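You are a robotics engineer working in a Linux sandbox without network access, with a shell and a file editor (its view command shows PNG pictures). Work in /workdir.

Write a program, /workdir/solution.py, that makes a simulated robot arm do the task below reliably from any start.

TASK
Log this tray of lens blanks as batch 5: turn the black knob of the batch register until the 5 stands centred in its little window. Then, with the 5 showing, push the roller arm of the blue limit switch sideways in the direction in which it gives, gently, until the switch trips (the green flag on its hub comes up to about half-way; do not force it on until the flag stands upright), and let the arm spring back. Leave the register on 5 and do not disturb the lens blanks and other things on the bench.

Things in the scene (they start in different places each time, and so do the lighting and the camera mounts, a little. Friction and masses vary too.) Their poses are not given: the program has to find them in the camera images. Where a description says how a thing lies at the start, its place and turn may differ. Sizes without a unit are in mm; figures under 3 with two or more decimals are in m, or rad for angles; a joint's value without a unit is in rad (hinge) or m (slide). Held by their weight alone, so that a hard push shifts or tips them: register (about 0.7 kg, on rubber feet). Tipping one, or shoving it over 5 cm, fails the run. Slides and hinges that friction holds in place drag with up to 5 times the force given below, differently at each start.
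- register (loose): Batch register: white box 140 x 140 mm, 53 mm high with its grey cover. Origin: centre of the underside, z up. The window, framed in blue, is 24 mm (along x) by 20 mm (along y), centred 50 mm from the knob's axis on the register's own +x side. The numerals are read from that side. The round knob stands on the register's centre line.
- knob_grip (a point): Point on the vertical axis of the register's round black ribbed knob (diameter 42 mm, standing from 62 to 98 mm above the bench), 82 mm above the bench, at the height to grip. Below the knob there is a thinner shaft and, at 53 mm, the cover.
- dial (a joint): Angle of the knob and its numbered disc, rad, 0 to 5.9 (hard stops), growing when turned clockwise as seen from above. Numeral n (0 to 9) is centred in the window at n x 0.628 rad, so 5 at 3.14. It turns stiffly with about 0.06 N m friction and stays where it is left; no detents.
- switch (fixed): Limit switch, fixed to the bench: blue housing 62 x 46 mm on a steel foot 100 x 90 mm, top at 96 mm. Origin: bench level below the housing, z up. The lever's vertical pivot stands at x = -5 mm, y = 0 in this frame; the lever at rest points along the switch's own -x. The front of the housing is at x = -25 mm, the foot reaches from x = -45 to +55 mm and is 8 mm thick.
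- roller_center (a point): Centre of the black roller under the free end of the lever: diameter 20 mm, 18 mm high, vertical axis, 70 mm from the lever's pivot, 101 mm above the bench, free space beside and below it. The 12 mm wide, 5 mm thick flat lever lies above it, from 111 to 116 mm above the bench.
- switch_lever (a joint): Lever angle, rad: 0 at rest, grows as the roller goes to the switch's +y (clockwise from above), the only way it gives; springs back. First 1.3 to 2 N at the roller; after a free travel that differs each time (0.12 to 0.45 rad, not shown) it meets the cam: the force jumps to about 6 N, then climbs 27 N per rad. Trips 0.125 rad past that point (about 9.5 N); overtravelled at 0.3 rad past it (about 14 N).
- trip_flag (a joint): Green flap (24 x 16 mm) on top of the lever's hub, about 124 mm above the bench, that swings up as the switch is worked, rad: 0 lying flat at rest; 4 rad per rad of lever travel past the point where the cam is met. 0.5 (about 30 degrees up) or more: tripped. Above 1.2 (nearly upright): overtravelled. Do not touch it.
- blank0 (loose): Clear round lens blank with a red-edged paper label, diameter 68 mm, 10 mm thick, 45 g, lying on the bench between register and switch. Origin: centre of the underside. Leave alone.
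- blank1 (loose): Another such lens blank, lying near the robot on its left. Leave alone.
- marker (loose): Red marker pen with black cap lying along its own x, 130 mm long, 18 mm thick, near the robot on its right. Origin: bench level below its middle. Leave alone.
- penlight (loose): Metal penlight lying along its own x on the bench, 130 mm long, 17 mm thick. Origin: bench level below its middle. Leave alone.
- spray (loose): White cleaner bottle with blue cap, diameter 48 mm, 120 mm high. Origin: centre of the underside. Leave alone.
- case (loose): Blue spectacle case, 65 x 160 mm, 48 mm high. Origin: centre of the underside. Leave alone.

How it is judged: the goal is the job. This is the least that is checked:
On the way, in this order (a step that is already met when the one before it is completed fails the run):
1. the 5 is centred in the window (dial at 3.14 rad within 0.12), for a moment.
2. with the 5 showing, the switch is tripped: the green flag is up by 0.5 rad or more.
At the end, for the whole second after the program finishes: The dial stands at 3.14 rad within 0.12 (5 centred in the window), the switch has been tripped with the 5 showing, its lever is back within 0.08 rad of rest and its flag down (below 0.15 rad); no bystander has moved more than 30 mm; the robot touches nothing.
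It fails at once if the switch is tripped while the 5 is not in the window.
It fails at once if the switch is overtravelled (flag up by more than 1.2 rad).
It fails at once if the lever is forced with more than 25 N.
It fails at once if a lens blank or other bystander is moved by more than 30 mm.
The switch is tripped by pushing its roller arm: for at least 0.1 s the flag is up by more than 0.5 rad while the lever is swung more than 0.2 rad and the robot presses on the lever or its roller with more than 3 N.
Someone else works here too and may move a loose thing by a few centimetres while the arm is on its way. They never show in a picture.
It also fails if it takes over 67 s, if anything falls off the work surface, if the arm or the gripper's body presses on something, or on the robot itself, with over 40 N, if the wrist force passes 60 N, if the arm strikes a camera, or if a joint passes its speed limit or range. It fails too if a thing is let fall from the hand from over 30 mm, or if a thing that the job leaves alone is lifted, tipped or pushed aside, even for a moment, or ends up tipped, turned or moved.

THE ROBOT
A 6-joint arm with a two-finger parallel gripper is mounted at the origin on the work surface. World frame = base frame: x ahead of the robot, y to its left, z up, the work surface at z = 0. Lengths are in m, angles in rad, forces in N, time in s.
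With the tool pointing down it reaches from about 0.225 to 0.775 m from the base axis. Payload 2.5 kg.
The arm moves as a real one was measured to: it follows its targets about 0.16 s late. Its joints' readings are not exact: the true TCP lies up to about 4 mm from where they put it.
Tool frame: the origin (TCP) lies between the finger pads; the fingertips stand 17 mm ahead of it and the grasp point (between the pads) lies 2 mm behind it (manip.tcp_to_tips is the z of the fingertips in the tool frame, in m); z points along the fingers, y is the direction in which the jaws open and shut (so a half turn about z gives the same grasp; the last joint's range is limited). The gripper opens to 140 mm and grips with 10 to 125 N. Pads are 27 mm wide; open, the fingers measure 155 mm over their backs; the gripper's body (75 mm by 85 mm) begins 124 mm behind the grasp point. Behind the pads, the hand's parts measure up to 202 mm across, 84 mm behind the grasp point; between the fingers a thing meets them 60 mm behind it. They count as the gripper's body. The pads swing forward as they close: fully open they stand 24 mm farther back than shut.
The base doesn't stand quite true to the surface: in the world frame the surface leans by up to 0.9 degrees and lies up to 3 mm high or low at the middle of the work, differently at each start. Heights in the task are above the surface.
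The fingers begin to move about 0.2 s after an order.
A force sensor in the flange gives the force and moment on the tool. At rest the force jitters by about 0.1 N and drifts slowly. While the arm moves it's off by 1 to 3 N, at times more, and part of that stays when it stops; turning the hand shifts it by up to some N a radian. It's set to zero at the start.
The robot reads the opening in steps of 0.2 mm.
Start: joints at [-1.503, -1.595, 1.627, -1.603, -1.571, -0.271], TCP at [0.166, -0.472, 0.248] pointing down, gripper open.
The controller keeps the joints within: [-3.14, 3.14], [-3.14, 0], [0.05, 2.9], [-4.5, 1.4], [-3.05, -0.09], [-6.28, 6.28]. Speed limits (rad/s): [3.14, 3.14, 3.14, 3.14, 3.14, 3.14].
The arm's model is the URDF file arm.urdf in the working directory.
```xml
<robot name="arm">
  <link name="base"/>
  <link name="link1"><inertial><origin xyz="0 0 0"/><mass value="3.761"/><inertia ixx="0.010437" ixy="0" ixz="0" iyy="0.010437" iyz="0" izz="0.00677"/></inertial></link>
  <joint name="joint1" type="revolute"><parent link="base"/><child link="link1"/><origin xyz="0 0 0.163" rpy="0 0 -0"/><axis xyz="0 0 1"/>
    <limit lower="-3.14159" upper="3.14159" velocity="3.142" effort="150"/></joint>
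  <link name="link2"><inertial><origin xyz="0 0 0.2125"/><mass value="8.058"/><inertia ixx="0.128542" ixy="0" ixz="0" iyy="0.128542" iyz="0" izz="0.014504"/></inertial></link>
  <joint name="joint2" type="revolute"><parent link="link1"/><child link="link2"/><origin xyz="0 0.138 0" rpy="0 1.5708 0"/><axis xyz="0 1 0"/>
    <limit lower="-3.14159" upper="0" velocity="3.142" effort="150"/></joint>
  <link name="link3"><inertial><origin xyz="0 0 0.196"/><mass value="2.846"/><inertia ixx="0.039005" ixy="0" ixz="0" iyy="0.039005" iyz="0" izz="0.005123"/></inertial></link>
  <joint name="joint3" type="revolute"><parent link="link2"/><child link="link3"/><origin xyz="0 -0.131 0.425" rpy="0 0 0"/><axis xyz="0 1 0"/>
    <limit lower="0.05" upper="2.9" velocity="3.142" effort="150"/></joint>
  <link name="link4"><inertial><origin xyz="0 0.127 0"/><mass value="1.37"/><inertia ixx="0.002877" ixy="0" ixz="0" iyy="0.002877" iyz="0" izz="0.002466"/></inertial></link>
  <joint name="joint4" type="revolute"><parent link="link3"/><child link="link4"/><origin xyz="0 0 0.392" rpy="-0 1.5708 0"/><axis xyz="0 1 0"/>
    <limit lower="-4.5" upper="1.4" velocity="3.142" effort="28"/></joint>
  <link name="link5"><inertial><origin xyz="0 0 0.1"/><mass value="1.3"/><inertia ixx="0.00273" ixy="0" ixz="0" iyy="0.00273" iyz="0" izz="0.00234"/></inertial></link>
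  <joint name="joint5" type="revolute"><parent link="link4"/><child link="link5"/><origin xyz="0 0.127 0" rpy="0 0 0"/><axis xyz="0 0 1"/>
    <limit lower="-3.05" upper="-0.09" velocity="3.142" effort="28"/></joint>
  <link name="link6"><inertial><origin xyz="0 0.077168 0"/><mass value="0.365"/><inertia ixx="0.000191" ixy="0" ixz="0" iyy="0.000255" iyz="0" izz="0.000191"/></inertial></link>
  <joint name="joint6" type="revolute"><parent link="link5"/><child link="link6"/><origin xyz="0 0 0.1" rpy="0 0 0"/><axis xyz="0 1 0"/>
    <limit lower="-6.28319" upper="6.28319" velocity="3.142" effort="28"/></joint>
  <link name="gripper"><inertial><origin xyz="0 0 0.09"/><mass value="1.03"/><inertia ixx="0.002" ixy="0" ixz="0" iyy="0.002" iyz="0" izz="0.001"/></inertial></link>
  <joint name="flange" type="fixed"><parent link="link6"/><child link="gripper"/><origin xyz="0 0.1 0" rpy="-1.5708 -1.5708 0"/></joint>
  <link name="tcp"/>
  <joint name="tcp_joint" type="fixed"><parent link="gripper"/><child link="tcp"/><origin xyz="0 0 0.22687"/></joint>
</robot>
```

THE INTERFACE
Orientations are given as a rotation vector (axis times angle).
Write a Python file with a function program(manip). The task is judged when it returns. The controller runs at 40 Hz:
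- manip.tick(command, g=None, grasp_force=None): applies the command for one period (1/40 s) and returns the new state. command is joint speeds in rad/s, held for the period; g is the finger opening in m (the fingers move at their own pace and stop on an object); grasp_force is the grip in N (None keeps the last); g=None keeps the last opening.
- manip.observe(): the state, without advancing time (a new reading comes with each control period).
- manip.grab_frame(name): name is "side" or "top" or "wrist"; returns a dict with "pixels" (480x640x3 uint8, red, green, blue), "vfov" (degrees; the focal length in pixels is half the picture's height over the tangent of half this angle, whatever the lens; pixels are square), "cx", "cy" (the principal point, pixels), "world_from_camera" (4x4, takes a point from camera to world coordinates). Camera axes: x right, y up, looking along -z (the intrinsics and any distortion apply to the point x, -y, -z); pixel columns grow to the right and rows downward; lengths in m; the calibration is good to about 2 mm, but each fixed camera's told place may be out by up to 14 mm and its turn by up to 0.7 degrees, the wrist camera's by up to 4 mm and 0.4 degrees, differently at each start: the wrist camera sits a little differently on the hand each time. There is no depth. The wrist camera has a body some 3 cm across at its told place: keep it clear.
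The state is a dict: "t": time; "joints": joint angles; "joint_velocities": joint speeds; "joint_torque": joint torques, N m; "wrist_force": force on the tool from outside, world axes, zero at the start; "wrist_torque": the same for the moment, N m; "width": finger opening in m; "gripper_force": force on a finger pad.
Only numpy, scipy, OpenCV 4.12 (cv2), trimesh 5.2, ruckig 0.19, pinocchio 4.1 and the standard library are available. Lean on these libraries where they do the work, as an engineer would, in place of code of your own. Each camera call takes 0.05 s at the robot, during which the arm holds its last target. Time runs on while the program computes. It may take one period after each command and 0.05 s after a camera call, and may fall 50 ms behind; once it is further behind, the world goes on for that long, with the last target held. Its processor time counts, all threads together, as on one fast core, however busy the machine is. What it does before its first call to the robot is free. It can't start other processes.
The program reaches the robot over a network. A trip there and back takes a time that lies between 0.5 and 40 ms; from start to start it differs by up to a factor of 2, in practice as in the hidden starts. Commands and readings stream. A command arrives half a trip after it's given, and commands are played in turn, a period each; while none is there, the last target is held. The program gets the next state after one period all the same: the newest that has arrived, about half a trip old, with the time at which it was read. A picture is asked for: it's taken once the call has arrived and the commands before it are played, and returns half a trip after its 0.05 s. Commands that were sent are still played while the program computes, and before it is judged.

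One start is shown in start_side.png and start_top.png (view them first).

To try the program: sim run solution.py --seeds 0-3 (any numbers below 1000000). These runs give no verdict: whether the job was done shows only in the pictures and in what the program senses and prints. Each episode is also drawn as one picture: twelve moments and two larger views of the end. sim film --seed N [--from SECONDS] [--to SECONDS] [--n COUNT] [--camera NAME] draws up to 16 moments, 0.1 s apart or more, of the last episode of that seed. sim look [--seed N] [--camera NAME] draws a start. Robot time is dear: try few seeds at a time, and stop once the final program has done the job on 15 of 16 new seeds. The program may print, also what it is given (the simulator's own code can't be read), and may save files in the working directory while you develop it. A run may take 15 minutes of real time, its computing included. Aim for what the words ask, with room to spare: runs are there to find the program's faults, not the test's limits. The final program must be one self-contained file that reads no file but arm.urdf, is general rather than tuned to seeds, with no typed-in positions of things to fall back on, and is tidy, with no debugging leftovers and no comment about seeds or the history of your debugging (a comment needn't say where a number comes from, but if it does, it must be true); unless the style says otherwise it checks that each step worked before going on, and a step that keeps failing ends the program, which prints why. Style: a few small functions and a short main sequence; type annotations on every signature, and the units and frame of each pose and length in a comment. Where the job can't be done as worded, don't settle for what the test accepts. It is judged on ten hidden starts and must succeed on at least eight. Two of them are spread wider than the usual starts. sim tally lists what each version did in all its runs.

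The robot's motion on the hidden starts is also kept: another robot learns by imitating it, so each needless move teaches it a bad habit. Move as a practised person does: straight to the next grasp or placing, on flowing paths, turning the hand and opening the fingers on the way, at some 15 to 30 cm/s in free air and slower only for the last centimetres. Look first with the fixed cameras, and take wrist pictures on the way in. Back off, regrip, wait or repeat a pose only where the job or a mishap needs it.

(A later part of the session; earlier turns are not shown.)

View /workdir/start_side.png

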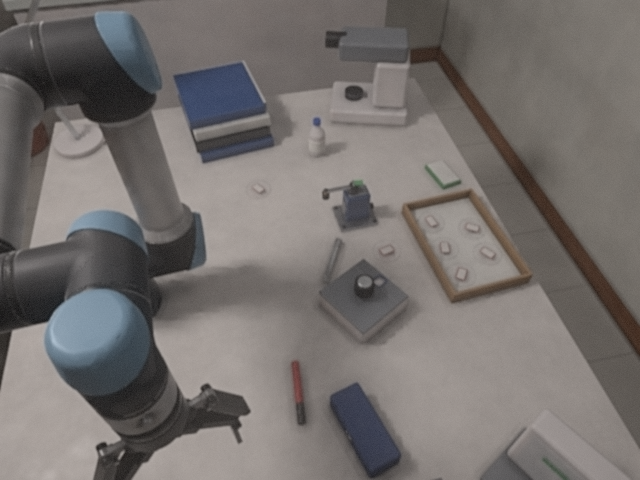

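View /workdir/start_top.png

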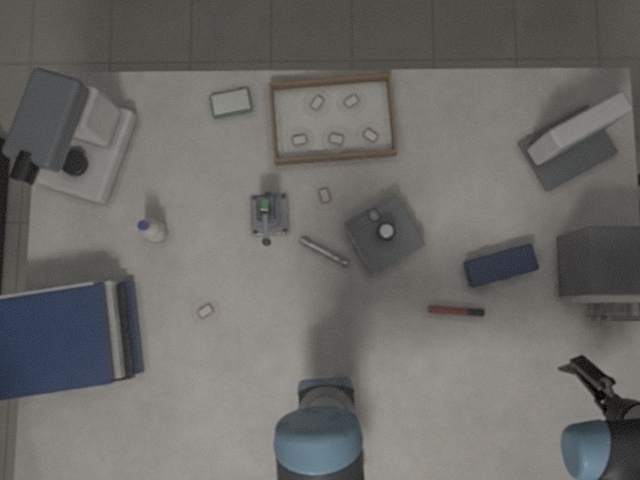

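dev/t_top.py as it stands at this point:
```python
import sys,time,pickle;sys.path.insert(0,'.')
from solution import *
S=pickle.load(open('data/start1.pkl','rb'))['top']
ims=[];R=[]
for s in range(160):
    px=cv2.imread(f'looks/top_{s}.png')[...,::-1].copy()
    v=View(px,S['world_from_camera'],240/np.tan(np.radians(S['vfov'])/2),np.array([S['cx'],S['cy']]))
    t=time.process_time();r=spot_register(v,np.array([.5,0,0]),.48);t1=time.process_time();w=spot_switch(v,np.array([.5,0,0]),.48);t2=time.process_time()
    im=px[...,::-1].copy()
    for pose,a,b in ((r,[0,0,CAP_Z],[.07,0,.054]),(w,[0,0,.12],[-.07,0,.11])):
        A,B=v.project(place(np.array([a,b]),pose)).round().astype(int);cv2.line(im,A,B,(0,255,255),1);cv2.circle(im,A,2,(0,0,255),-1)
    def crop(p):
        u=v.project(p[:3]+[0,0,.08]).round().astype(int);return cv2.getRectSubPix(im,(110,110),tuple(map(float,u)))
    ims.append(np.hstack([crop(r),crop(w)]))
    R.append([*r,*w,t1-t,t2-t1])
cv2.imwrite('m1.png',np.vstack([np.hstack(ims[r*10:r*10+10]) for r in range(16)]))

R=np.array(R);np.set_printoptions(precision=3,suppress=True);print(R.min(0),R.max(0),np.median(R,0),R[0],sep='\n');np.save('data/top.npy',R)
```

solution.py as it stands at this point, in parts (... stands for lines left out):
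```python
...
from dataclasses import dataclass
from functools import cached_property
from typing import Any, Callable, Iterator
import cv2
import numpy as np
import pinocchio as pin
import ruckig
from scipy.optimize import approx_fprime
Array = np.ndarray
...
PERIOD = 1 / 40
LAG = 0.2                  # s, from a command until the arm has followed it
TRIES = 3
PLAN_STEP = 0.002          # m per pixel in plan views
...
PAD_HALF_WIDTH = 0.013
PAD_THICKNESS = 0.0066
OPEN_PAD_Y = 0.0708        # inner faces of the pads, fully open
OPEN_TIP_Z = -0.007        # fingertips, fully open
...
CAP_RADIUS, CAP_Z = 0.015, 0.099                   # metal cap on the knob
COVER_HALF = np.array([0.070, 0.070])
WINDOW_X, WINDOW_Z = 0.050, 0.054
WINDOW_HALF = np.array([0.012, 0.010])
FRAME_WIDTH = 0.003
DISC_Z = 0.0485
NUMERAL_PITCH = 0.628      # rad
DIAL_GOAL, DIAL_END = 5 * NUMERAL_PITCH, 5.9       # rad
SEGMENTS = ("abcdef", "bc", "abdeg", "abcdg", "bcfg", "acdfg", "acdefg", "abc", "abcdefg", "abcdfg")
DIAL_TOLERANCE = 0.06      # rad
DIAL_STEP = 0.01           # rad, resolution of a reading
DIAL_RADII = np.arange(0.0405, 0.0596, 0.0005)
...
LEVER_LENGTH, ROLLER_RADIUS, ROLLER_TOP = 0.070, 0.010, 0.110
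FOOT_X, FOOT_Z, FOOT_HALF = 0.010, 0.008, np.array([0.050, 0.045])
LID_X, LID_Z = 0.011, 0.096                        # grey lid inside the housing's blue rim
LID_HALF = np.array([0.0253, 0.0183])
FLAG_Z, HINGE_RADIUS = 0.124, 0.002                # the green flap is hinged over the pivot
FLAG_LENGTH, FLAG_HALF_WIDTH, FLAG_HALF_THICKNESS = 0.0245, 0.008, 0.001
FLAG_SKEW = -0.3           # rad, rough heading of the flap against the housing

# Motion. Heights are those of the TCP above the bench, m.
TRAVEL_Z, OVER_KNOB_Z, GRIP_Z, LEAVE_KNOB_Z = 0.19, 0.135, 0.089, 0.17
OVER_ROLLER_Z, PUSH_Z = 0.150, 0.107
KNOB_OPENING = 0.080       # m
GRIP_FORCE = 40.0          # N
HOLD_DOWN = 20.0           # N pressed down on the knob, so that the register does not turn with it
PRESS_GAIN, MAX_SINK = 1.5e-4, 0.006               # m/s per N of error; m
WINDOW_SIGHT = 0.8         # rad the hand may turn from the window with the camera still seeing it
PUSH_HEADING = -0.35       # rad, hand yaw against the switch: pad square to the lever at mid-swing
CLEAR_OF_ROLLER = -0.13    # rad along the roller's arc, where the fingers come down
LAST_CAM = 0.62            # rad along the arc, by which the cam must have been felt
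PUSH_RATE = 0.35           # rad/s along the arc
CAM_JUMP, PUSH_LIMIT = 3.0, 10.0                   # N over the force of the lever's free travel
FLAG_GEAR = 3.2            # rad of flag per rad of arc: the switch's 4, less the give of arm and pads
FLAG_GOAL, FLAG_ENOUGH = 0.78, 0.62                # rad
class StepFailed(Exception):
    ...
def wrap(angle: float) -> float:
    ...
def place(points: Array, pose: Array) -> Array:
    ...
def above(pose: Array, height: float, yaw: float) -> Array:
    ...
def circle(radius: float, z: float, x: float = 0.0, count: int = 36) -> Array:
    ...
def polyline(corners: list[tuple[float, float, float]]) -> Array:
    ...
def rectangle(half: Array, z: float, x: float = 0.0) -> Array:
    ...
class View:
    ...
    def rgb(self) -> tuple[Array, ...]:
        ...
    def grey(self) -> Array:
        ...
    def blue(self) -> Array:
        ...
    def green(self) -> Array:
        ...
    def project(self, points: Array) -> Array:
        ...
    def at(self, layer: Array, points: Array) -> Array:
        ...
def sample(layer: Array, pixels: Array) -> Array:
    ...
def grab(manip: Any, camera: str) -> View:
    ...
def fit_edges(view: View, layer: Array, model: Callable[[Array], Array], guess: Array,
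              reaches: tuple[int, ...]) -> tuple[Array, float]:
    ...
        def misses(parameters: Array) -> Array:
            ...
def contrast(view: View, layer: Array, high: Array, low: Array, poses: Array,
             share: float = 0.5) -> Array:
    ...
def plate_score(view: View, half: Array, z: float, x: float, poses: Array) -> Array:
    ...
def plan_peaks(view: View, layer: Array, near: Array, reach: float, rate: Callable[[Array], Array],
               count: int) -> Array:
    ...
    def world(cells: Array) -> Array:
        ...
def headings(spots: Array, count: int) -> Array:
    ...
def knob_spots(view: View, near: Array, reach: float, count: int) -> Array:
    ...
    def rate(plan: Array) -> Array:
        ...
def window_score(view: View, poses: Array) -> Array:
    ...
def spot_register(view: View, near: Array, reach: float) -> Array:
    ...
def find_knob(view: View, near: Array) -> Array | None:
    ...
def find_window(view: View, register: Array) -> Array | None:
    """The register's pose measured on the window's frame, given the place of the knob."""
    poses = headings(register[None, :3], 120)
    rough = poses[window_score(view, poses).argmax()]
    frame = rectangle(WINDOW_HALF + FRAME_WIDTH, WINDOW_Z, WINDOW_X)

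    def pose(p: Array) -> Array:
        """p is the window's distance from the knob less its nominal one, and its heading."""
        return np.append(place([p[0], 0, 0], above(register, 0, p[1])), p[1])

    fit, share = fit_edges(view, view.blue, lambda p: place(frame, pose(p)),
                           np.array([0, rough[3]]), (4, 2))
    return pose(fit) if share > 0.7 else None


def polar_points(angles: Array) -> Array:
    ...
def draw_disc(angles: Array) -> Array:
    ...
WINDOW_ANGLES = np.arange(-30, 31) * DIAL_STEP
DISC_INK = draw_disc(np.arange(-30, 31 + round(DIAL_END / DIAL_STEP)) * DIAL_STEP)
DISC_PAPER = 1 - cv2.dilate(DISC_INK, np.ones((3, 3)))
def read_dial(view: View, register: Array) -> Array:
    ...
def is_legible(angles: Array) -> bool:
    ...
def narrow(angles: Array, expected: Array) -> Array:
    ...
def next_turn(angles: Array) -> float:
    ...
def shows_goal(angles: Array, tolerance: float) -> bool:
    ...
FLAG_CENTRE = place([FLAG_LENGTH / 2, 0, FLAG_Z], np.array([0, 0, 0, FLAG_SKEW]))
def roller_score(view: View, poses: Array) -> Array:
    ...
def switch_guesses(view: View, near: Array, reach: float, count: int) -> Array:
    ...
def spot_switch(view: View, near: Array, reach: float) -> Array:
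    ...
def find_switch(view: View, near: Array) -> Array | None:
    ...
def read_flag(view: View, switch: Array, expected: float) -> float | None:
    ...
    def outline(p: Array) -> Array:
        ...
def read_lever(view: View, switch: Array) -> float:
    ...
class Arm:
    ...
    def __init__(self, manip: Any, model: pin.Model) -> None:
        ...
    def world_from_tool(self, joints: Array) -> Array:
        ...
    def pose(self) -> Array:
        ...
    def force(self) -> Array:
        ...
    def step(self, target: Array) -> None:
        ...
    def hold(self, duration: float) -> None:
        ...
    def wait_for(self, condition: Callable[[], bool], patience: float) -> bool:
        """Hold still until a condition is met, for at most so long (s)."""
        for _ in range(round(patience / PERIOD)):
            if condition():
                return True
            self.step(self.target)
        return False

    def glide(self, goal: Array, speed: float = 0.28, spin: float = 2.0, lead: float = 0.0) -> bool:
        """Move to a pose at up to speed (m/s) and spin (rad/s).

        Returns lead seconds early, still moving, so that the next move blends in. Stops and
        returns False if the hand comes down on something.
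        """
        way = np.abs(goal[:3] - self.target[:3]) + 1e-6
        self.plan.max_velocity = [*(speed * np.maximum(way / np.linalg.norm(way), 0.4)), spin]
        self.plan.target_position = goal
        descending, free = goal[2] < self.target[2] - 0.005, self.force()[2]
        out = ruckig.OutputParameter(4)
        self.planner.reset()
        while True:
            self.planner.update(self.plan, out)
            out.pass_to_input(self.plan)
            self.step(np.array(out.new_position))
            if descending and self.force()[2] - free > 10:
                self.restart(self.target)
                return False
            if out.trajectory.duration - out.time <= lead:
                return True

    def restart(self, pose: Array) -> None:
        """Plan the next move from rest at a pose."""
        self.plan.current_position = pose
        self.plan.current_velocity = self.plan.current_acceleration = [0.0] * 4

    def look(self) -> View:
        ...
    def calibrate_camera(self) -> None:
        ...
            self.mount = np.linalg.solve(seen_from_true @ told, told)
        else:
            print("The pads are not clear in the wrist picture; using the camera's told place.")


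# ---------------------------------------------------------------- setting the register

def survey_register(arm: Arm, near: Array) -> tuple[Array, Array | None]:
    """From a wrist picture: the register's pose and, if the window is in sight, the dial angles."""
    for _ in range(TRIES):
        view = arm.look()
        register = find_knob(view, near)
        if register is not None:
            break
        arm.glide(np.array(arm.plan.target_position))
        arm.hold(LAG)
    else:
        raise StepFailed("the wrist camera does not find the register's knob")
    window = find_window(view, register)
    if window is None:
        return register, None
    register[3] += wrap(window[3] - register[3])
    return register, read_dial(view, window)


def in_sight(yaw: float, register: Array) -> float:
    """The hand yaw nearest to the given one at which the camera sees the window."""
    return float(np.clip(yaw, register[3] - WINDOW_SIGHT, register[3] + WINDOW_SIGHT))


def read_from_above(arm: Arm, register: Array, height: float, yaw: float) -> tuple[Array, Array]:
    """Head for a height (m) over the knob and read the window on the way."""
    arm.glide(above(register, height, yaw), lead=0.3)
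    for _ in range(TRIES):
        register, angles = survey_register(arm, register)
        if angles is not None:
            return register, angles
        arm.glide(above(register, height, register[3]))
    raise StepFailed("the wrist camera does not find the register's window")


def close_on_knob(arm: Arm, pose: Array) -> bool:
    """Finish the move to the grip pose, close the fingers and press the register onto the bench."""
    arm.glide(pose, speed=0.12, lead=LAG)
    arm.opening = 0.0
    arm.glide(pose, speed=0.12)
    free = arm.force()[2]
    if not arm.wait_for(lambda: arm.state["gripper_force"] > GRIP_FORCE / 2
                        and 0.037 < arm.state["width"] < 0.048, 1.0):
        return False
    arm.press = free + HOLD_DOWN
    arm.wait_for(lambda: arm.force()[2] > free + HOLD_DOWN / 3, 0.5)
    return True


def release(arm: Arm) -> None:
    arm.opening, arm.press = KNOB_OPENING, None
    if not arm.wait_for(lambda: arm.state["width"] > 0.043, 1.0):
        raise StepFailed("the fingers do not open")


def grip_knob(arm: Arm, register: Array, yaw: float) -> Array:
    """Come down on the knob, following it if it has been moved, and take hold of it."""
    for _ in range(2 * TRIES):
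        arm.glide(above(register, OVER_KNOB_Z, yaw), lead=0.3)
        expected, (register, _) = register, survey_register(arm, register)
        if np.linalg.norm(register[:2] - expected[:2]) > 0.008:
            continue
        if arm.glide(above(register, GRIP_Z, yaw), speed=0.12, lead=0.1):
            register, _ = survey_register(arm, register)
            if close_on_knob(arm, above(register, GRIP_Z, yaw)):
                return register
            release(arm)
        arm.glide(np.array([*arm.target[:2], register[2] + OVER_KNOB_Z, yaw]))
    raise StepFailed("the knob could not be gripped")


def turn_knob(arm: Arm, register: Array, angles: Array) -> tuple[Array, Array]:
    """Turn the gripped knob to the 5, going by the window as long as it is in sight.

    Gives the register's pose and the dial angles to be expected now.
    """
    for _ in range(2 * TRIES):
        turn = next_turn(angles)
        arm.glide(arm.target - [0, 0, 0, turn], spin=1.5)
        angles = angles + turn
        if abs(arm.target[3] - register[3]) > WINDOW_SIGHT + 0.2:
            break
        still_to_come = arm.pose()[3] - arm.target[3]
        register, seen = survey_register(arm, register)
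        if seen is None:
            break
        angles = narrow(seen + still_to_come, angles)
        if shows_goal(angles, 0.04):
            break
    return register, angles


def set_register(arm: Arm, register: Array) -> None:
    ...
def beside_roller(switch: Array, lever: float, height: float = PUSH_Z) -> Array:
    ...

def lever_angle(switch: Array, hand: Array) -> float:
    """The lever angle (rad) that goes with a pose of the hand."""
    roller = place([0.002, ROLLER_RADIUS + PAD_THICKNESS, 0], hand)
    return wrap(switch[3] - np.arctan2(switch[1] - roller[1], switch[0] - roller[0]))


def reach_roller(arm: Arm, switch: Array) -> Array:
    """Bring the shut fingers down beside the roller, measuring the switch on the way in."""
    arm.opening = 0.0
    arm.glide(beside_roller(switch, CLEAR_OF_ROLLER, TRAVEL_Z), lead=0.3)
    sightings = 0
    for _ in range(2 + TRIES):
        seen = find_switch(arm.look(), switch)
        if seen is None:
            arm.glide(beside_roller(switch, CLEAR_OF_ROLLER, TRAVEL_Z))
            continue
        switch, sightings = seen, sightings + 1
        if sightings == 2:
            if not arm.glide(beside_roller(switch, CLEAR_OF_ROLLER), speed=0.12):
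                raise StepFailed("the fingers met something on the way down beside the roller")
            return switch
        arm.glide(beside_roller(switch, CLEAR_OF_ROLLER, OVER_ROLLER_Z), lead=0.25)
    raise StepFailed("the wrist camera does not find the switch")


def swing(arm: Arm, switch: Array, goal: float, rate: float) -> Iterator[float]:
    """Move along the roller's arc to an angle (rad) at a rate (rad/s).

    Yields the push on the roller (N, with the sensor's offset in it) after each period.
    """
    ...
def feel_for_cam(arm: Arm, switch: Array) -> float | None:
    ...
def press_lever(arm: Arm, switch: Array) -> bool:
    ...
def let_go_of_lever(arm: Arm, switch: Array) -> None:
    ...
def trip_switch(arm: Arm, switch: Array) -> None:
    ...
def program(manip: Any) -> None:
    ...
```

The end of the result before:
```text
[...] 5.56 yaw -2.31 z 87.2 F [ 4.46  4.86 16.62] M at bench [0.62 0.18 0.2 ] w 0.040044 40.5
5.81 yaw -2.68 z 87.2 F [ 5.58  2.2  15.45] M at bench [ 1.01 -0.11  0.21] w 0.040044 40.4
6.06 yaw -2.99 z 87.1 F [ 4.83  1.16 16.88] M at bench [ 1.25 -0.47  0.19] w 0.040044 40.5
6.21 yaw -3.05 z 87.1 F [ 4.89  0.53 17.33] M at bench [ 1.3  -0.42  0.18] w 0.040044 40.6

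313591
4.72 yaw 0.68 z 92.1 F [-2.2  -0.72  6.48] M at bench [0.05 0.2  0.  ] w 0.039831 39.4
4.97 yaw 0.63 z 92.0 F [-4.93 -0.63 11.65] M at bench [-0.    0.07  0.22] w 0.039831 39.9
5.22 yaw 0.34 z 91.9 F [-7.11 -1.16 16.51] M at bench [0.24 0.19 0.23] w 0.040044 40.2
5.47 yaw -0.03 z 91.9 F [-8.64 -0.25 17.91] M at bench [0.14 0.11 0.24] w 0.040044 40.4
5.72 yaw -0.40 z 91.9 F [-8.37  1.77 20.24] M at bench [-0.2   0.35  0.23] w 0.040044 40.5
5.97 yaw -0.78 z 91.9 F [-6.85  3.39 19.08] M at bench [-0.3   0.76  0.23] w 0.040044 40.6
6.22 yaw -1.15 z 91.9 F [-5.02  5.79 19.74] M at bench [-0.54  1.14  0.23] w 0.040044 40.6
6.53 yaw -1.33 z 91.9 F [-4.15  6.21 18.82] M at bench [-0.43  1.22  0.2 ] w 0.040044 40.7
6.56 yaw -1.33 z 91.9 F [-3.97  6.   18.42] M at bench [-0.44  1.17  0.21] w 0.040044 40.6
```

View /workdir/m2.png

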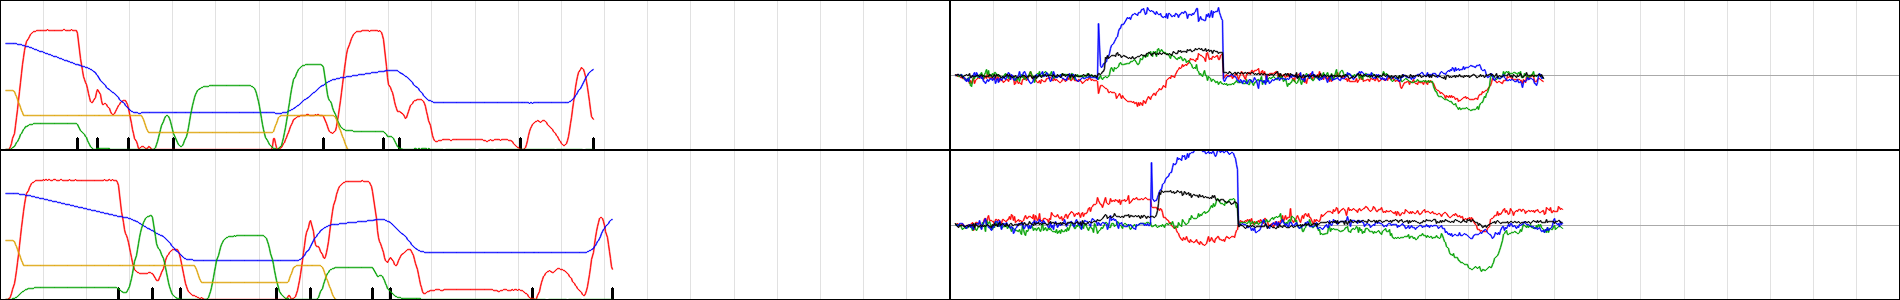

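```bash
cd /workdir; python - <<'E'
s=open('solution.py').read()
a=s.index('def survey_register');b=s.index('def in_sight')
s=s[:a]+'''def survey_register(arm: Arm, near: Array) -> tuple[Array | None, Array | None]:
    """From a wrist picture: the register's pose and the dial angles, each None if out of sight."""
    view = arm.look()
    register = find_knob(view, near)
    window = None if register is None else find_window(view, register)
    if window is None:
        return register, None
    register[3] += wrap(window[3] - register[3])
    return register, read_dial(view, window)


'''+s[b:]
a=s.index('def read_from_above');b=s.index('def close_on_knob')
s=s[:a]+'''def read_from_above(arm: Arm, register: Array, height: float, yaw: float) -> tuple[Array, Array]:
    """Head for a height (m) over the knob; gives the register's pose and the dial angles seen on the way."""
    arm.glide(above(register, height, yaw), lead=0.35)
    for attempt in range(1, TRIES + 1):
        seen, angles = survey_register(arm, register)
        if angles is not None:
            return seen, angles
        register = register if seen is None else seen
        standing_back = place([-0.02 * attempt, 0, TRAVEL_Z], register)    # so the fingers hide less
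        arm.glide(np.append(standing_back, register[3]))
    raise StepFailed("the wrist camera does not find the register's knob and window")


'''+s[b:]
a=s.index('def grip_knob');b=s.index('def turn_knob')
s=s[:a]+'''def grip_knob(arm: Arm, register: Array, yaw: float) -> Array:
    """Come down on the knob, following it if it has been moved, and take hold; gives its pose."""
    for _ in range(2 * TRIES):
        arm.glide(above(register, OVER_KNOB_Z, yaw), lead=0.35)
        seen, _ = survey_register(arm, register)
        if seen is None:
            register, _ = read_from_above(arm, register, TRAVEL_Z, in_sight(yaw, register))
            continue
        register = seen
        if not arm.is_over(above(register, GRIP_Z, yaw), 0.3):
            arm.glide(above(register, OVER_KNOB_Z, yaw), lead=0.15)
            continue
        if arm.glide(above(register, GRIP_Z, yaw), NEAR_SPEED, lead=0.1):
            seen, _ = survey_register(arm, register)
            if seen is not None and np.linalg.norm(seen[:2] - register[:2]) < 0.012:
                if close_on_knob(arm, above(seen, GRIP_Z, yaw)):
                    return seen
                release(arm)
        arm.rise(register[2] + OVER_KNOB_Z)
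    raise StepFailed("the knob could not be gripped")


'''+s[b:]
s=s.replace('''        register, seen = survey_register(arm, register)
        if seen is None:
            break
        angles = narrow(seen + still_to_come, angles)
''','''        pose, seen = survey_register(arm, register)
        if seen is None:
            break
        register, angles = pose, narrow(seen + still_to_come, angles)
''')
a=s.index('def reach_roller');b=s.index('def swing')
s=s[:a]+'''def reach_roller(arm: Arm, switch: Array) -> Array:
    """Bring the shut fingers down beside the roller; gives the switch's pose as seen on the way."""
    arm.opening = 0.0
    for attempt in range(TRIES):
        for height in (TRAVEL_Z + 0.02 * attempt, OVER_ROLLER_Z):
            arm.glide(beside_roller(switch, CLEAR_OF_ROLLER, height), lead=0.3)
            seen = find_switch(arm.look(), switch)
            switch = switch if seen is None else seen
        if seen is None:
            continue
        if not arm.is_over(beside_roller(switch, CLEAR_OF_ROLLER), 0.15):
            arm.glide(beside_roller(switch, CLEAR_OF_ROLLER, OVER_ROLLER_Z), lead=0.15)
        if arm.glide(beside_roller(switch, CLEAR_OF_ROLLER), NEAR_SPEED):
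            return switch
        arm.rise(switch[2] + TRAVEL_Z)
    raise StepFailed("the switch was not found, or the way down beside its roller is blocked")


'''+s[b:]
s=s.replace('''    def restart(self''','''    def rise(self, z: float) -> None:
        """Go straight up to a world height (m)."""
        self.glide(np.array([*self.target[:2], z, self.target[3]]))

    def is_over(self, goal: Array, slope: float) -> bool:
        """Whether the way down to a pose goes sideways by less than a share of its drop."""
        way = self.target[:3] - goal[:3]
        return bool(np.hypot(way[0], way[1]) < slope * way[2])

    def restart(self''')
s=s.replace("speed=0.12, lead","NEAR_SPEED, lead").replace("speed=0.12)","NEAR_SPEED)").replace("speed: float = 0.28, spin: float = 2.0","speed: float = FREE_SPEED, spin: float = FREE_SPIN").replace("spin=1.5","spin=KNOB_SPIN")
s=s.replace("KNOB_OPENING = 0.080","FREE_SPEED, NEAR_SPEED = 0.28, 0.13                # m/s\nFREE_SPIN, KNOB_SPIN = 2.2, 1.5                    # rad/s\nKNOB_OPENING = 0.080").replace("0.150, 0.107","0.155, 0.107")
s=s.replace("return pose(fit) if share > 0.7","return pose(fit) if share > 0.8")
open('solution.py','w').write(s)
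E
cat solution.py; python dev/t_top.py; python -c "
import numpy as np;R=np.load('data/top.npy');print(np.hypot(R[:,0],R[:,1]).max(),np.hypot(R[:,4],R[:,5]).max())"
```

```text
"""Turn the batch register to 5, then trip the limit switch and let it spring back.

Lengths are in m, angles in rad, forces in N and times in s. A pose is (x, y, z, yaw) in the
world frame. The hand always points down; its pose is that of the TCP and its yaw is the heading
of the tool's x axis, the side on which the wrist camera sits. A thing's pose is the point at
bench level under its knob or pivot, and the heading of its own x axis.
"""
from dataclasses import dataclass
from functools import cached_property
from typing import Any, Callable, Iterator

import cv2
import numpy as np
import pinocchio as pin
import ruckig
from scipy.optimize import approx_fprime

Array = np.ndarray
cv2.setNumThreads(1)

PERIOD = 1 / 40
LAG = 0.2                  # s, from a command until the arm has followed it
TRIES = 3
PLAN_STEP = 0.002          # m per pixel in plan views

# Hand, tool frame, m.
PAD_HALF_WIDTH = 0.013
PAD_THICKNESS = 0.0066
OPEN_PAD_Y = 0.0708        # inner faces of the pads, fully open
OPEN_TIP_Z = -0.007        # fingertips, fully open

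# Register, own frame, m.
CAP_RADIUS, CAP_Z = 0.015, 0.099                   # metal cap on the knob
COVER_HALF = np.array([0.070, 0.070])
WINDOW_X, WINDOW_Z = 0.050, 0.054
WINDOW_HALF = np.array([0.012, 0.010])
FRAME_WIDTH = 0.003
DISC_Z = 0.0485
NUMERAL_PITCH = 0.628      # rad
DIAL_GOAL, DIAL_END = 5 * NUMERAL_PITCH, 5.9       # rad
SEGMENTS = ("abcdef", "bc", "abdeg", "abcdg", "bcfg", "acdfg", "acdefg", "abc", "abcdefg", "abcdfg")
DIAL_TOLERANCE = 0.06      # rad
DIAL_STEP = 0.01           # rad, resolution of a reading
DIAL_RADII = np.arange(0.0405, 0.0596, 0.0005)

# Switch, own frame with the origin under the pivot, m.
LEVER_LENGTH, ROLLER_RADIUS, ROLLER_TOP = 0.070, 0.010, 0.110
FOOT_X, FOOT_Z, FOOT_HALF = 0.010, 0.008, np.array([0.050, 0.045])
LID_X, LID_Z = 0.011, 0.096                        # grey lid inside the housing's blue rim
LID_HALF = np.array([0.0253, 0.0183])
FLAG_Z, HINGE_RADIUS = 0.124, 0.002                # the green flap is hinged over the pivot
FLAG_LENGTH, FLAG_HALF_WIDTH, FLAG_HALF_THICKNESS = 0.0245, 0.008, 0.001
FLAG_SKEW = -0.3           # rad, rough heading of the flap against the housing

# Motion. Heights are those of the TCP above the bench, m.
TRAVEL_Z, OVER_KNOB_Z, GRIP_Z, LEAVE_KNOB_Z = 0.19, 0.135, 0.089, 0.17
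OVER_ROLLER_Z, PUSH_Z = 0.155, 0.107
FREE_SPEED, NEAR_SPEED = 0.28, 0.13                # m/s
FREE_SPIN, KNOB_SPIN = 2.2, 1.5                    # rad/s
KNOB_OPENING = 0.080       # m
GRIP_FORCE = 40.0          # N
HOLD_DOWN = 20.0           # N pressed down on the knob, so that the register does not turn with it
PRESS_GAIN, MAX_SINK = 1.5e-4, 0.006               # m/s per N of error; m
WINDOW_SIGHT = 0.8         # rad the hand may turn from the window with the camera still seeing it
PUSH_HEADING = -0.35       # rad, hand yaw against the switch: pad square to the lever at mid-swing
CLEAR_OF_ROLLER = -0.13    # rad along the roller's arc, where the fingers come down
LAST_CAM = 0.62            # rad along the arc, by which the cam must have been felt
PUSH_RATE = 0.35           # rad/s along the arc
CAM_JUMP, PUSH_LIMIT = 3.0, 10.0                   # N over the force of the lever's free travel
FLAG_GEAR = 3.2            # rad of flag per rad of arc: the switch's 4, less the give of arm and pads
FLAG_GOAL, FLAG_ENOUGH = 0.78, 0.62                # rad


class StepFailed(Exception):
    """A step of the job could not be done."""


# ---------------------------------------------------------------- geometry

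def wrap(angle: float) -> float:
    return (angle + np.pi) % (2 * np.pi) - np.pi


def place(points: Array, pose: Array) -> Array:
    """Points (..., 3) in a thing's frame, in the frame in which its pose (..., 4) is given."""
    x, y, z = np.moveaxis(np.asarray(points, float), -1, 0)
    cos, sin = np.cos(pose[..., 3]), np.sin(pose[..., 3])
    return np.stack([cos * x - sin * y + pose[..., 0], sin * x + cos * y + pose[..., 1],
                     z + pose[..., 2]], axis=-1)


def above(pose: Array, height: float, yaw: float) -> Array:
    """The hand's pose at a height (m) over a thing's origin."""
    return np.array([pose[0], pose[1], pose[2] + height, yaw])


def circle(radius: float, z: float, x: float = 0.0, count: int = 36) -> Array:
    """Short edges (n, 2, 3) running anticlockwise round a level circle about (x, 0, z), m."""
    angle = np.linspace(0, 2 * np.pi, count, endpoint=False)[:, None] + [-0.01, 0.01]
    return np.stack([x + radius * np.cos(angle), radius * np.sin(angle), z + 0 * angle], axis=-1)


def polyline(corners: list[tuple[float, float, float]]) -> Array:
    """Short edges (n, 2, 3) along a line through corners (m), leaving out the corners."""
    start, end = np.array(corners[:-1])[:, None], np.array(corners[1:])[:, None]
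    points = start + np.linspace(0.08, 0.92, 9)[:, None] * (end - start)
    return np.stack([points[:, :-1], points[:, 1:]], axis=2).reshape(-1, 2, 3)


def rectangle(half: Array, z: float, x: float = 0.0) -> Array:
    """Short edges (n, 2, 3) running anticlockwise round a level rectangle about (x, 0, z), m."""
    signs = ((-1, -1), (1, -1), (1, 1), (-1, 1), (-1, -1))
    return polyline([(x + i * half[0], j * half[1], z) for i, j in signs])


# ---------------------------------------------------------------- pictures

@dataclass
class View:
    """A picture with its calibration."""
    pixels: Array
    pose: Array            # 4x4, camera to world, m
    focal: float           # pixels
    centre: Array          # pixels

    @cached_property
    def rgb(self) -> tuple[Array, ...]:
        return cv2.split(cv2.GaussianBlur(self.pixels.astype(np.float32), (5, 5), 0.7))

    @cached_property
    def grey(self) -> Array:
        return (self.rgb[0] + self.rgb[1] + self.rgb[2]) / 3 + 10

    @cached_property
    def blue(self) -> Array:
        return (self.rgb[2] - self.rgb[0]) / self.grey

    @cached_property
    def green(self) -> Array:
        return np.maximum(self.rgb[1] - np.maximum(self.rgb[0], self.rgb[2]), 0)

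    def project(self, points: Array) -> Array:
        """Pixel positions (..., 2) of world points (..., 3)."""
        local = (points - self.pose[:3, 3]) @ self.pose[:3, :3]
        return self.centre + self.focal * local[..., :2] / local[..., 2:] * [-1, 1]

    def at(self, layer: Array, points: Array) -> Array:
        """A layer's values at world points (rows, columns, 3)."""
        return sample(layer, self.project(points))


def sample(layer: Array, pixels: Array) -> Array:
    return cv2.remap(layer, pixels.astype(np.float32), None, cv2.INTER_LINEAR,
                     borderMode=cv2.BORDER_REPLICATE)


def grab(manip: Any, camera: str) -> View:
    frame = manip.grab_frame(camera)
    focal = frame["pixels"].shape[0] / 2 / np.tan(np.radians(frame["vfov"]) / 2)
    return View(frame["pixels"], np.array(frame["world_from_camera"]), focal,
                np.array([frame["cx"], frame["cy"]]))


def fit_edges(view: View, layer: Array, model: Callable[[Array], Array], guess: Array,
              reaches: tuple[int, ...]) -> tuple[Array, float]:
    """Fit a model's parameters so that its edges lie on steps in a layer of the picture.

    The model gives world edges (n, 2, 3) that have the layer's high side on their left. Each round
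    searches across them as far as its reach (pixels). Also returns the share of edges that fit.
    """
    for reach in reaches:
        ends = view.project(model(guess))
        along = ends[:, 1] - ends[:, 0]
        left = along[:, ::-1] * [1, -1] / np.linalg.norm(along, axis=1, keepdims=True)
        offsets = np.arange(-reach - 1, reach + 1.1, 0.25)
        profile = sample(layer, ends.mean(1)[:, None] + offsets[:, None] * left[:, None])
        found = ends.mean(1) + offsets[4 + (profile[:, 8:] - profile[:, :-8]).argmax(1), None] * left

        def misses(parameters: Array) -> Array:
            return ((view.project(model(parameters).mean(1)) - found) * left).sum(1)

        start, slopes = misses(guess), approx_fprime(guess, misses, 1e-6)
        miss = start
        for scale in np.geomspace(reach, max(0.4, reach / 8), 8):
            weight = 1 / np.hypot(scale, miss)
            change = np.linalg.lstsq(slopes * weight[:, None], -start * weight)[0]
            miss = start + slopes @ change
        guess = guess + change
    return guess, float(np.mean(np.abs(miss) < 0.9))


def contrast(view: View, layer: Array, high: Array, low: Array, poses: Array,
             share: float = 0.5) -> Array:
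    """For each pose (n, 4): by how much a layer is higher on one outline than on another like it.

    Only the weaker share of the outline counts, so that a match on one side is worth little.
    """
    high, low = (view.at(layer, place(edges.mean(1), poses[:, None])) for edges in (high, low))
    return np.maximum(np.sort(high - low)[:, :round(share * high.shape[1])].mean(1), 1e-3)


def plate_score(view: View, half: Array, z: float, x: float, poses: Array) -> Array:
    """For each pose (n, 4): how well the sides of a plate about (x, 0, z) show, lighter or darker."""
    outside, inside = (view.at(view.grey, place(rectangle(half + margin, z, x).mean(1), poses[:, None]))
                       for margin in (0.005, -0.005))
    return np.abs(np.log(outside / inside).reshape(len(poses), 4, -1).mean(2)).mean(1)


def plan_peaks(view: View, layer: Array, near: Array, reach: float, rate: Callable[[Array], Array],
               count: int) -> Array:
    """The best-rated world points (count, 3) of a layer redrawn on the level plane through near.

    The plan reaches so far (m) each way, with one pixel to each PLAN_STEP.
    """
    size = round(2 * reach / PLAN_STEP)
    corners = np.float32([[0, 0], [size, 0], [size, size], [0, size]])

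    def world(cells: Array) -> Array:
        return near[:3] + np.pad(cells * PLAN_STEP - reach, ((0, 0), (0, 1)))

    homography = cv2.getPerspectiveTransform(np.float32(view.project(world(corners))), corners)
    score = rate(cv2.warpPerspective(layer, homography, (size, size), borderMode=cv2.BORDER_REPLICATE))
    rows, columns = np.nonzero(score >= cv2.dilate(score, np.ones((9, 9), np.uint8)))
    best = np.argsort(-score[rows, columns])[:count]
    return world(np.column_stack([columns[best], rows[best]]))


def headings(spots: Array, count: int) -> Array:
    """Poses (n, 4) at every one of the spots (m, 3) with yaws all the way round."""
    yaws = np.linspace(-np.pi, np.pi, count, endpoint=False)
    return np.column_stack([np.repeat(spots, count, axis=0), np.tile(yaws, len(spots))])


# ---------------------------------------------------------------- the register in pictures

def knob_spots(view: View, near: Array, reach: float, count: int) -> Array:
    """Likely origins (count, 3) of the register: under a light cap with black all round it."""
    ring = cv2.circle(np.zeros((19, 19), np.float32), (9, 9), round(0.018 / PLAN_STEP), 1.0)
    ring /= ring.sum()

    def rate(plan: Array) -> Array:
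        light = np.log(plan)
        mean, square = cv2.filter2D(light, -1, ring), cv2.filter2D(light * light, -1, ring)
        return cv2.blur(light, (7, 7)) - mean - np.sqrt(np.abs(square - mean * mean))

    lift = np.array([0, 0, CAP_Z])
    return plan_peaks(view, view.grey, near[:3] + lift, reach, rate, count) - lift


def window_score(view: View, poses: Array) -> Array:
    """For each register pose (n, 4): how well the window's blue frame shows."""
    return contrast(view, view.blue, rectangle(WINDOW_HALF + FRAME_WIDTH / 2, WINDOW_Z, WINDOW_X),
                    rectangle(WINDOW_HALF + 3 * FRAME_WIDTH, WINDOW_Z, WINDOW_X), poses)


def spot_register(view: View, near: Array, reach: float) -> Array:
    """The register's rough pose from a distant camera: the knob first, then the square cover."""
    light, ring = np.log(view.grey), circle(0.019, CAP_Z)
    spots = knob_spots(view, near, reach, 8)
    poses = headings(spots, 1)
    score = (contrast(view, light, circle(0.008, CAP_Z), ring, poses)
             * contrast(view, light, circle(0.045, WINDOW_Z), ring, poses))
    poses = headings(spots[[score.argmax()]], 72)
    return poses[(plate_score(view, COVER_HALF, WINDOW_Z, 0, poses) * window_score(view, poses)).argmax()]


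def find_knob(view: View, near: Array) -> Array | None:
    """The register's pose with its place measured on the knob's cap; the yaw is kept."""
    cap = circle(CAP_RADIUS, CAP_Z)
    for spot in knob_spots(view, near, 0.11, 2):
        origin, share = fit_edges(view, view.grey, lambda shift: cap + shift, spot, (4, 2))
        if share > 0.6 and abs(origin[2]) < 0.02:
            return np.append(origin, near[3])
    return None


def find_window(view: View, register: Array) -> Array | None:
    """The register's pose measured on the window's frame, given the place of the knob."""
    poses = headings(register[None, :3], 120)
    rough = poses[window_score(view, poses).argmax()]
    frame = rectangle(WINDOW_HALF + FRAME_WIDTH, WINDOW_Z, WINDOW_X)

    def pose(p: Array) -> Array:
        """p is the window's distance from the knob less its nominal one, and its heading."""
        return np.append(place([p[0], 0, 0], above(register, 0, p[1])), p[1])

    fit, share = fit_edges(view, view.blue, lambda p: place(frame, pose(p)),
                           np.array([0, rough[3]]), (4, 2))
    return pose(fit) if share > 0.8 else None


def polar_points(angles: Array) -> Array:
    """Points (radii, angles, 3) on the numbered disc, register frame, m."""
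    radius, angle = np.meshgrid(DIAL_RADII, angles, indexing="ij")
    return np.stack([radius * np.cos(angle), radius * np.sin(angle), 0 * angle + DISC_Z], axis=-1)


def draw_disc(angles: Array) -> Array:
    """Ink (radii, angles), 0 to 1, of the seven-segment numerals with the dial at zero."""
    tall, wide, stroke = 0.0071, 0.0044, 0.0009    # half sizes, m
    bars = {"a": (-tall, 0, 0, wide), "g": (0, 0, 0, wide), "d": (tall, 0, 0, wide),
            "f": (-tall / 2, -wide, tall / 2, 0), "b": (-tall / 2, wide, tall / 2, 0),
            "e": (tall / 2, -wide, tall / 2, 0), "c": (tall / 2, wide, tall / 2, 0)}
    ink = np.zeros((len(DIAL_RADII), len(angles)), np.float32)
    for numeral, names in enumerate(SEGMENTS):
        local = polar_points(angles - numeral * NUMERAL_PITCH)[..., :2] - [WINDOW_X, 0]
        for bar in (bars[name] for name in names):
            outside = (np.abs(local - bar[:2]) - bar[2:]).max(-1) - stroke
            ink = np.maximum(ink, np.clip(0.5 - outside / 0.0012, 0, 1).astype(np.float32))
    return ink


WINDOW_ANGLES = np.arange(-30, 31) * DIAL_STEP
DISC_INK = draw_disc(np.arange(-30, 31 + round(DIAL_END / DIAL_STEP)) * DIAL_STEP)
DISC_PAPER = 1 - cv2.dilate(DISC_INK, np.ones((3, 3)))


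def read_dial(view: View, register: Array) -> Array:
    """The dial angles (rad) that agree with what the window shows, the likeliest first."""
    points = polar_points(WINDOW_ANGLES)[1:-1]
    eye = place(view.pose[:3, 3] - register[:3], np.array([0, 0, 0, -register[3]]))
< truncated lines 322-449 >
...matics(self.model, self.data, joints)
        return self.data.oMf[self.tcp].homogeneous

    def pose(self) -> Array:
        """The hand's measured pose; the yaw counts whole turns."""
        joints = np.array(self.state["joints"])
        return np.append(self.world_from_tool(joints)[:3, 3], joints[0] - joints[5])

    def force(self) -> Array:
        return np.array(self.state["wrist_force"])

    def step(self, target: Array) -> None:
        """Command a pose for one period."""
        error = -20.0 if self.press is None else self.press - self.force()[2]
        self.sink = float(np.clip(self.sink + PRESS_GAIN * error * PERIOD, 0, MAX_SINK))
        position = target[:3] - [0, 0, self.sink]
        rotation = pin.rpy.rpyToMatrix(np.pi, 0.0, target[3])
        joints = self.joints.copy()
        for _ in range(2):
            now = self.world_from_tool(joints)
            twist = np.append(position - now[:3, 3], pin.log3(rotation @ now[:3, :3].T))
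            joints += np.linalg.solve(pin.computeFrameJacobian(
                self.model, self.data, joints, self.tcp, pin.LOCAL_WORLD_ALIGNED), twist)
        self.state = self.manip.tick((joints - self.joints) / PERIOD, self.opening, GRIP_FORCE)
        self.joints, self.target = joints, target

    def hold(self, duration: float) -> None:
        for _ in range(round(duration / PERIOD)):
            self.step(self.target)

    def wait_for(self, condition: Callable[[], bool], patience: float) -> bool:
        """Hold still until a condition is met, for at most so long (s)."""
        for _ in range(round(patience / PERIOD)):
            if condition():
                return True
            self.step(self.target)
        return False

    def glide(self, goal: Array, speed: float = FREE_SPEED, spin: float = FREE_SPIN, lead: float = 0.0) -> bool:
        """Move to a pose at up to speed (m/s) and spin (rad/s).

        Returns lead seconds early, still moving, so that the next move blends in. Stops and
        returns False if the hand comes down on something.
        """
        way = np.abs(goal[:3] - self.target[:3]) + 1e-6
        self.plan.max_velocity = [*(speed * np.maximum(way / np.linalg.norm(way), 0.4)), spin]
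        self.plan.target_position = goal
        descending, free = goal[2] < self.target[2] - 0.005, self.force()[2]
        out = ruckig.OutputParameter(4)
        self.planner.reset()
        while True:
            self.planner.update(self.plan, out)
            out.pass_to_input(self.plan)
            self.step(np.array(out.new_position))
            if descending and self.force()[2] - free > 10:
                self.restart(self.target)
                return False
            if out.trajectory.duration - out.time <= lead:
                return True

    def rise(self, z: float) -> None:
        """Go straight up to a world height (m)."""
        self.glide(np.array([*self.target[:2], z, self.target[3]]))

    def is_over(self, goal: Array, slope: float) -> bool:
        """Whether the way down to a pose goes sideways by less than a share of its drop."""
        way = self.target[:3] - goal[:3]
        return bool(np.hypot(way[0], way[1]) < slope * way[2])

    def restart(self, pose: Array) -> None:
        """Plan the next move from rest at a pose."""
        self.plan.current_position = pose
        self.plan.current_velocity = self.plan.current_acceleration = [0.0] * 4

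    def look(self) -> View:
        view = grab(self.manip, "wrist")
        view.pose = view.pose @ self.mount
        return view

    def calibrate_camera(self) -> None:
        """Correct the wrist camera's told place from the outline of the fully open pads."""
        view = self.look()
        view.pose = told = np.linalg.solve(self.world_from_tool(self.joints), view.pose)
        x, inner, outer = PAD_HALF_WIDTH, OPEN_PAD_Y, OPEN_PAD_Y + PAD_THICKNESS
        tip, root = OPEN_TIP_Z, OPEN_TIP_Z - 0.02
        corners = [(x, -outer, root), (x, -outer, tip), (x, -inner, tip), (-x, -inner, tip), (-x, -inner, root)]
        pads = np.concatenate([polyline(corners), polyline([(a, -b, c) for a, b, c in corners[::-1]])])
        shift, share = fit_edges(view, view.grey, lambda p: place(pads, p), np.zeros(4), (14, 5, 2))
        if share > 0.6:
            seen_from_true = pin.SE3(pin.rpy.rpyToMatrix(0.0, 0.0, shift[3]), shift[:3]).homogeneous
            self.mount = np.linalg.solve(seen_from_true @ told, told)
        else:
            print("The pads are not clear in the wrist picture; using the camera's told place.")


# ---------------------------------------------------------------- setting the register

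def survey_register(arm: Arm, near: Array) -> tuple[Array | None, Array | None]:
    """From a wrist picture: the register's pose and the dial angles, each None if out of sight."""
    view = arm.look()
    register = find_knob(view, near)
    window = None if register is None else find_window(view, register)
    if window is None:
        return register, None
    register[3] += wrap(window[3] - register[3])
    return register, read_dial(view, window)


def in_sight(yaw: float, register: Array) -> float:
    """The hand yaw nearest to the given one at which the camera sees the window."""
    return float(np.clip(yaw, register[3] - WINDOW_SIGHT, register[3] + WINDOW_SIGHT))


def read_from_above(arm: Arm, register: Array, height: float, yaw: float) -> tuple[Array, Array]:
    """Head for a height (m) over the knob; gives the register's pose and the dial angles seen on the way."""
    arm.glide(above(register, height, yaw), lead=0.35)
    for attempt in range(1, TRIES + 1):
        seen, angles = survey_register(arm, register)
        if angles is not None:
            return seen, angles
        register = register if seen is None else seen
        standing_back = place([-0.02 * attempt, 0, TRAVEL_Z], register)    # so the fingers hide less
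        arm.glide(np.append(standing_back, register[3]))
    raise StepFailed("the wrist camera does not find the register's knob and window")


def close_on_knob(arm: Arm, pose: Array) -> bool:
    """Finish the move to the grip pose, close the fingers and press the register onto the bench."""
    arm.glide(pose, NEAR_SPEED, lead=LAG)
    arm.opening = 0.0
    arm.glide(pose, NEAR_SPEED)
    free = arm.force()[2]
    if not arm.wait_for(lambda: arm.state["gripper_force"] > GRIP_FORCE / 2
                        and 0.037 < arm.state["width"] < 0.048, 1.0):
        return False
    arm.press = free + HOLD_DOWN
    arm.wait_for(lambda: arm.force()[2] > free + HOLD_DOWN / 3, 0.5)
    return True


def release(arm: Arm) -> None:
    arm.opening, arm.press = KNOB_OPENING, None
    if not arm.wait_for(lambda: arm.state["width"] > 0.043, 1.0):
        raise StepFailed("the fingers do not open")


def grip_knob(arm: Arm, register: Array, yaw: float) -> Array:
    """Come down on the knob, following it if it has been moved, and take hold; gives its pose."""
    for _ in range(2 * TRIES):
        arm.glide(above(register, OVER_KNOB_Z, yaw), lead=0.35)
        seen, _ = survey_register(arm, register)
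        if seen is None:
            register, _ = read_from_above(arm, register, TRAVEL_Z, in_sight(yaw, register))
            continue
        register = seen
        if not arm.is_over(above(register, GRIP_Z, yaw), 0.3):
            arm.glide(above(register, OVER_KNOB_Z, yaw), lead=0.15)
            continue
        if arm.glide(above(register, GRIP_Z, yaw), NEAR_SPEED, lead=0.1):
            seen, _ = survey_register(arm, register)
            if seen is not None and np.linalg.norm(seen[:2] - register[:2]) < 0.012:
                if close_on_knob(arm, above(seen, GRIP_Z, yaw)):
                    return seen
                release(arm)
        arm.rise(register[2] + OVER_KNOB_Z)
    raise StepFailed("the knob could not be gripped")


def turn_knob(arm: Arm, register: Array, angles: Array) -> tuple[Array, Array]:
    """Turn the gripped knob to the 5, going by the window as long as it is in sight.

    Gives the register's pose and the dial angles to be expected now.
    """
    for _ in range(2 * TRIES):
        turn = next_turn(angles)
        arm.glide(arm.target - [0, 0, 0, turn], spin=KNOB_SPIN)
        angles = angles + turn
        if abs(arm.target[3] - register[3]) > WINDOW_SIGHT + 0.2:
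            break
        still_to_come = arm.pose()[3] - arm.target[3]
        pose, seen = survey_register(arm, register)
        if seen is None:
            break
        register, angles = pose, narrow(seen + still_to_come, angles)
        if shows_goal(angles, 0.04):
            break
    return register, angles


def set_register(arm: Arm, register: Array) -> None:
    """Bring the 5 to the middle of the window and check it with the knob let go."""
    arm.opening = KNOB_OPENING
    register, angles = read_from_above(arm, register, TRAVEL_Z, register[3])
    for _ in range(TRIES):
        if shows_goal(angles, DIAL_TOLERANCE):
            break
        turn = next_turn(angles)
        register = grip_knob(arm, register, in_sight(arm.target[3] - turn, register) + turn)
        register, expected = turn_knob(arm, register, angles)
        release(arm)
        register, seen = read_from_above(arm, register, LEAVE_KNOB_Z, in_sight(arm.target[3], register))
        angles = narrow(seen, expected)
    if not shows_goal(angles, DIAL_TOLERANCE):
        raise StepFailed(f"the 5 is not in the window (dial at about {angles[0]:.2f} rad)")
    print(f"Register set: dial at {angles[0]:.2f} rad.")


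# ---------------------------------------------------------------- tripping the switch

def beside_roller(switch: Array, lever: float, height: float = PUSH_Z) -> Array:
    """The hand's pose at which the back of the shut fingers holds the lever at an angle (rad)."""
    roller = place([-LEVER_LENGTH, 0, height], switch - [0, 0, 0, lever])
    hand = np.append(roller, switch[3] + PUSH_HEADING)
    return np.append(place([-0.002, -ROLLER_RADIUS - PAD_THICKNESS, 0], hand), hand[3])


def lever_angle(switch: Array, hand: Array) -> float:
    """The lever angle (rad) that goes with a pose of the hand."""
    roller = place([0.002, ROLLER_RADIUS + PAD_THICKNESS, 0], hand)
    return wrap(switch[3] - np.arctan2(switch[1] - roller[1], switch[0] - roller[0]))


def reach_roller(arm: Arm, switch: Array) -> Array:
    """Bring the shut fingers down beside the roller; gives the switch's pose as seen on the way."""
    arm.opening = 0.0
    for attempt in range(TRIES):
        for height in (TRAVEL_Z + 0.02 * attempt, OVER_ROLLER_Z):
            arm.glide(beside_roller(switch, CLEAR_OF_ROLLER, height), lead=0.3)
            seen = find_switch(arm.look(), switch)
            switch = switch if seen is None else seen
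        if seen is None:
            continue
        if not arm.is_over(beside_roller(switch, CLEAR_OF_ROLLER), 0.15):
            arm.glide(beside_roller(switch, CLEAR_OF_ROLLER, OVER_ROLLER_Z), lead=0.15)
        if arm.glide(beside_roller(switch, CLEAR_OF_ROLLER), NEAR_SPEED):
            return switch
        arm.rise(switch[2] + TRAVEL_Z)
    raise StepFailed("the switch was not found, or the way down beside its roller is blocked")


def swing(arm: Arm, switch: Array, goal: float, rate: float) -> Iterator[float]:
    """Move along the roller's arc to an angle (rad) at a rate (rad/s).

    Yields the push on the roller (N, with the sensor's offset in it) after each period.
    """
    angle = lever_angle(switch, arm.target)
    forwards = place([0, 1, 0], np.array([0, 0, 0, arm.target[3]]))
    while abs(goal - angle) > 1e-4:
        pace = min(rate, 2 * np.sqrt(abs(goal - angle))) * PERIOD
        angle += np.clip(goal - angle, -pace, pace)
        arm.step(beside_roller(switch, angle))
        arm.restart(arm.target)
        yield -arm.force() @ forwards


def feel_for_cam(arm: Arm, switch: Array) -> float | None:
    """Push until the force jumps; gives the push (N) that was felt during the free travel."""
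    pushes: list[float] = []
    for push in swing(arm, switch, LAST_CAM, PUSH_RATE):
        pushes.append(push)
        now = np.median(pushes[-3:])
        if lever_angle(switch, arm.pose()) > 0.11 and now - np.median(pushes[-16:-6]) > CAM_JUMP:
            return float(np.median(pushes[-16:-6]))
        if now - np.median(pushes[:8]) > PUSH_LIMIT:
            break
    return None


def press_lever(arm: Arm, switch: Array) -> bool:
    """Push the roller to the cam by feel, then on until the flag is seen half-way up."""
    free_travel = feel_for_cam(arm, switch)
    if free_travel is None:
        return False
    goal = lever_angle(switch, arm.pose()) + FLAG_GOAL / FLAG_GEAR
    for _ in range(2 * TRIES):
        for push in swing(arm, switch, goal, PUSH_RATE):
            if push - free_travel > PUSH_LIMIT:
                break
        arm.hold(LAG)
        lift = read_flag(arm.look(), switch, FLAG_GOAL)
        if lift is not None and lift > FLAG_ENOUGH:
            print(f"Switch tripped: flag up by {lift:.2f} rad.")
            return True
        if lift is not None:
            goal = lever_angle(switch, arm.target) + (FLAG_GOAL - max(lift, 0.3)) / FLAG_GEAR
    return False


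def let_go_of_lever(arm: Arm, switch: Array) -> None:
    """Let the spring bring the lever back with the fingers, lift the hand and check the lever."""
    for _ in swing(arm, switch, CLEAR_OF_ROLLER, 3 * PUSH_RATE):
        pass
    arm.glide(beside_roller(switch, 2 * CLEAR_OF_ROLLER, TRAVEL_Z))
    for _ in range(TRIES):
        angle = read_lever(arm.look(), switch)
        if abs(angle) < 0.08:
            print(f"Lever back at {angle:.2f} rad.")
            return
        arm.hold(LAG)
    raise StepFailed("the lever was not seen back at rest")


def trip_switch(arm: Arm, switch: Array) -> None:
    for _ in range(TRIES):
        switch = reach_roller(arm, switch)
        tripped = press_lever(arm, switch)
        let_go_of_lever(arm, switch)
        if tripped:
            return
    raise StepFailed("the switch's cam was not felt or its flag was not seen to come up")


def program(manip: Any) -> None:
    arm = Arm(manip, pin.buildModelFromUrdf("arm.urdf"))
    overview = grab(manip, "top")
    workspace, reach = np.array([0.5, 0.0, 0.0]), 0.48     # world, m: what is searched
    register = spot_register(overview, workspace, reach)
    switch = spot_switch(overview, workspace, reach)
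    arm.calibrate_camera()
    try:
        set_register(arm, register)
        trip_switch(arm, switch)
    except StepFailed as failure:
        print(f"Stopped: {failure}.")
[ 0.41  -0.378  0.    -0.873  0.443 -0.371  0.    -0.89   0.085  0.01 ]
[0.694 0.34  0.    0.785 0.683 0.352 0.    1.047 0.149 0.035]
[ 0.55  -0.055  0.     0.     0.551  0.032  0.     0.     0.117  0.017]
[ 0.478  0.262  0.     0.     0.53  -0.072  0.     0.     0.118  0.016]
0.7452516353554683 0.734601460658158
```

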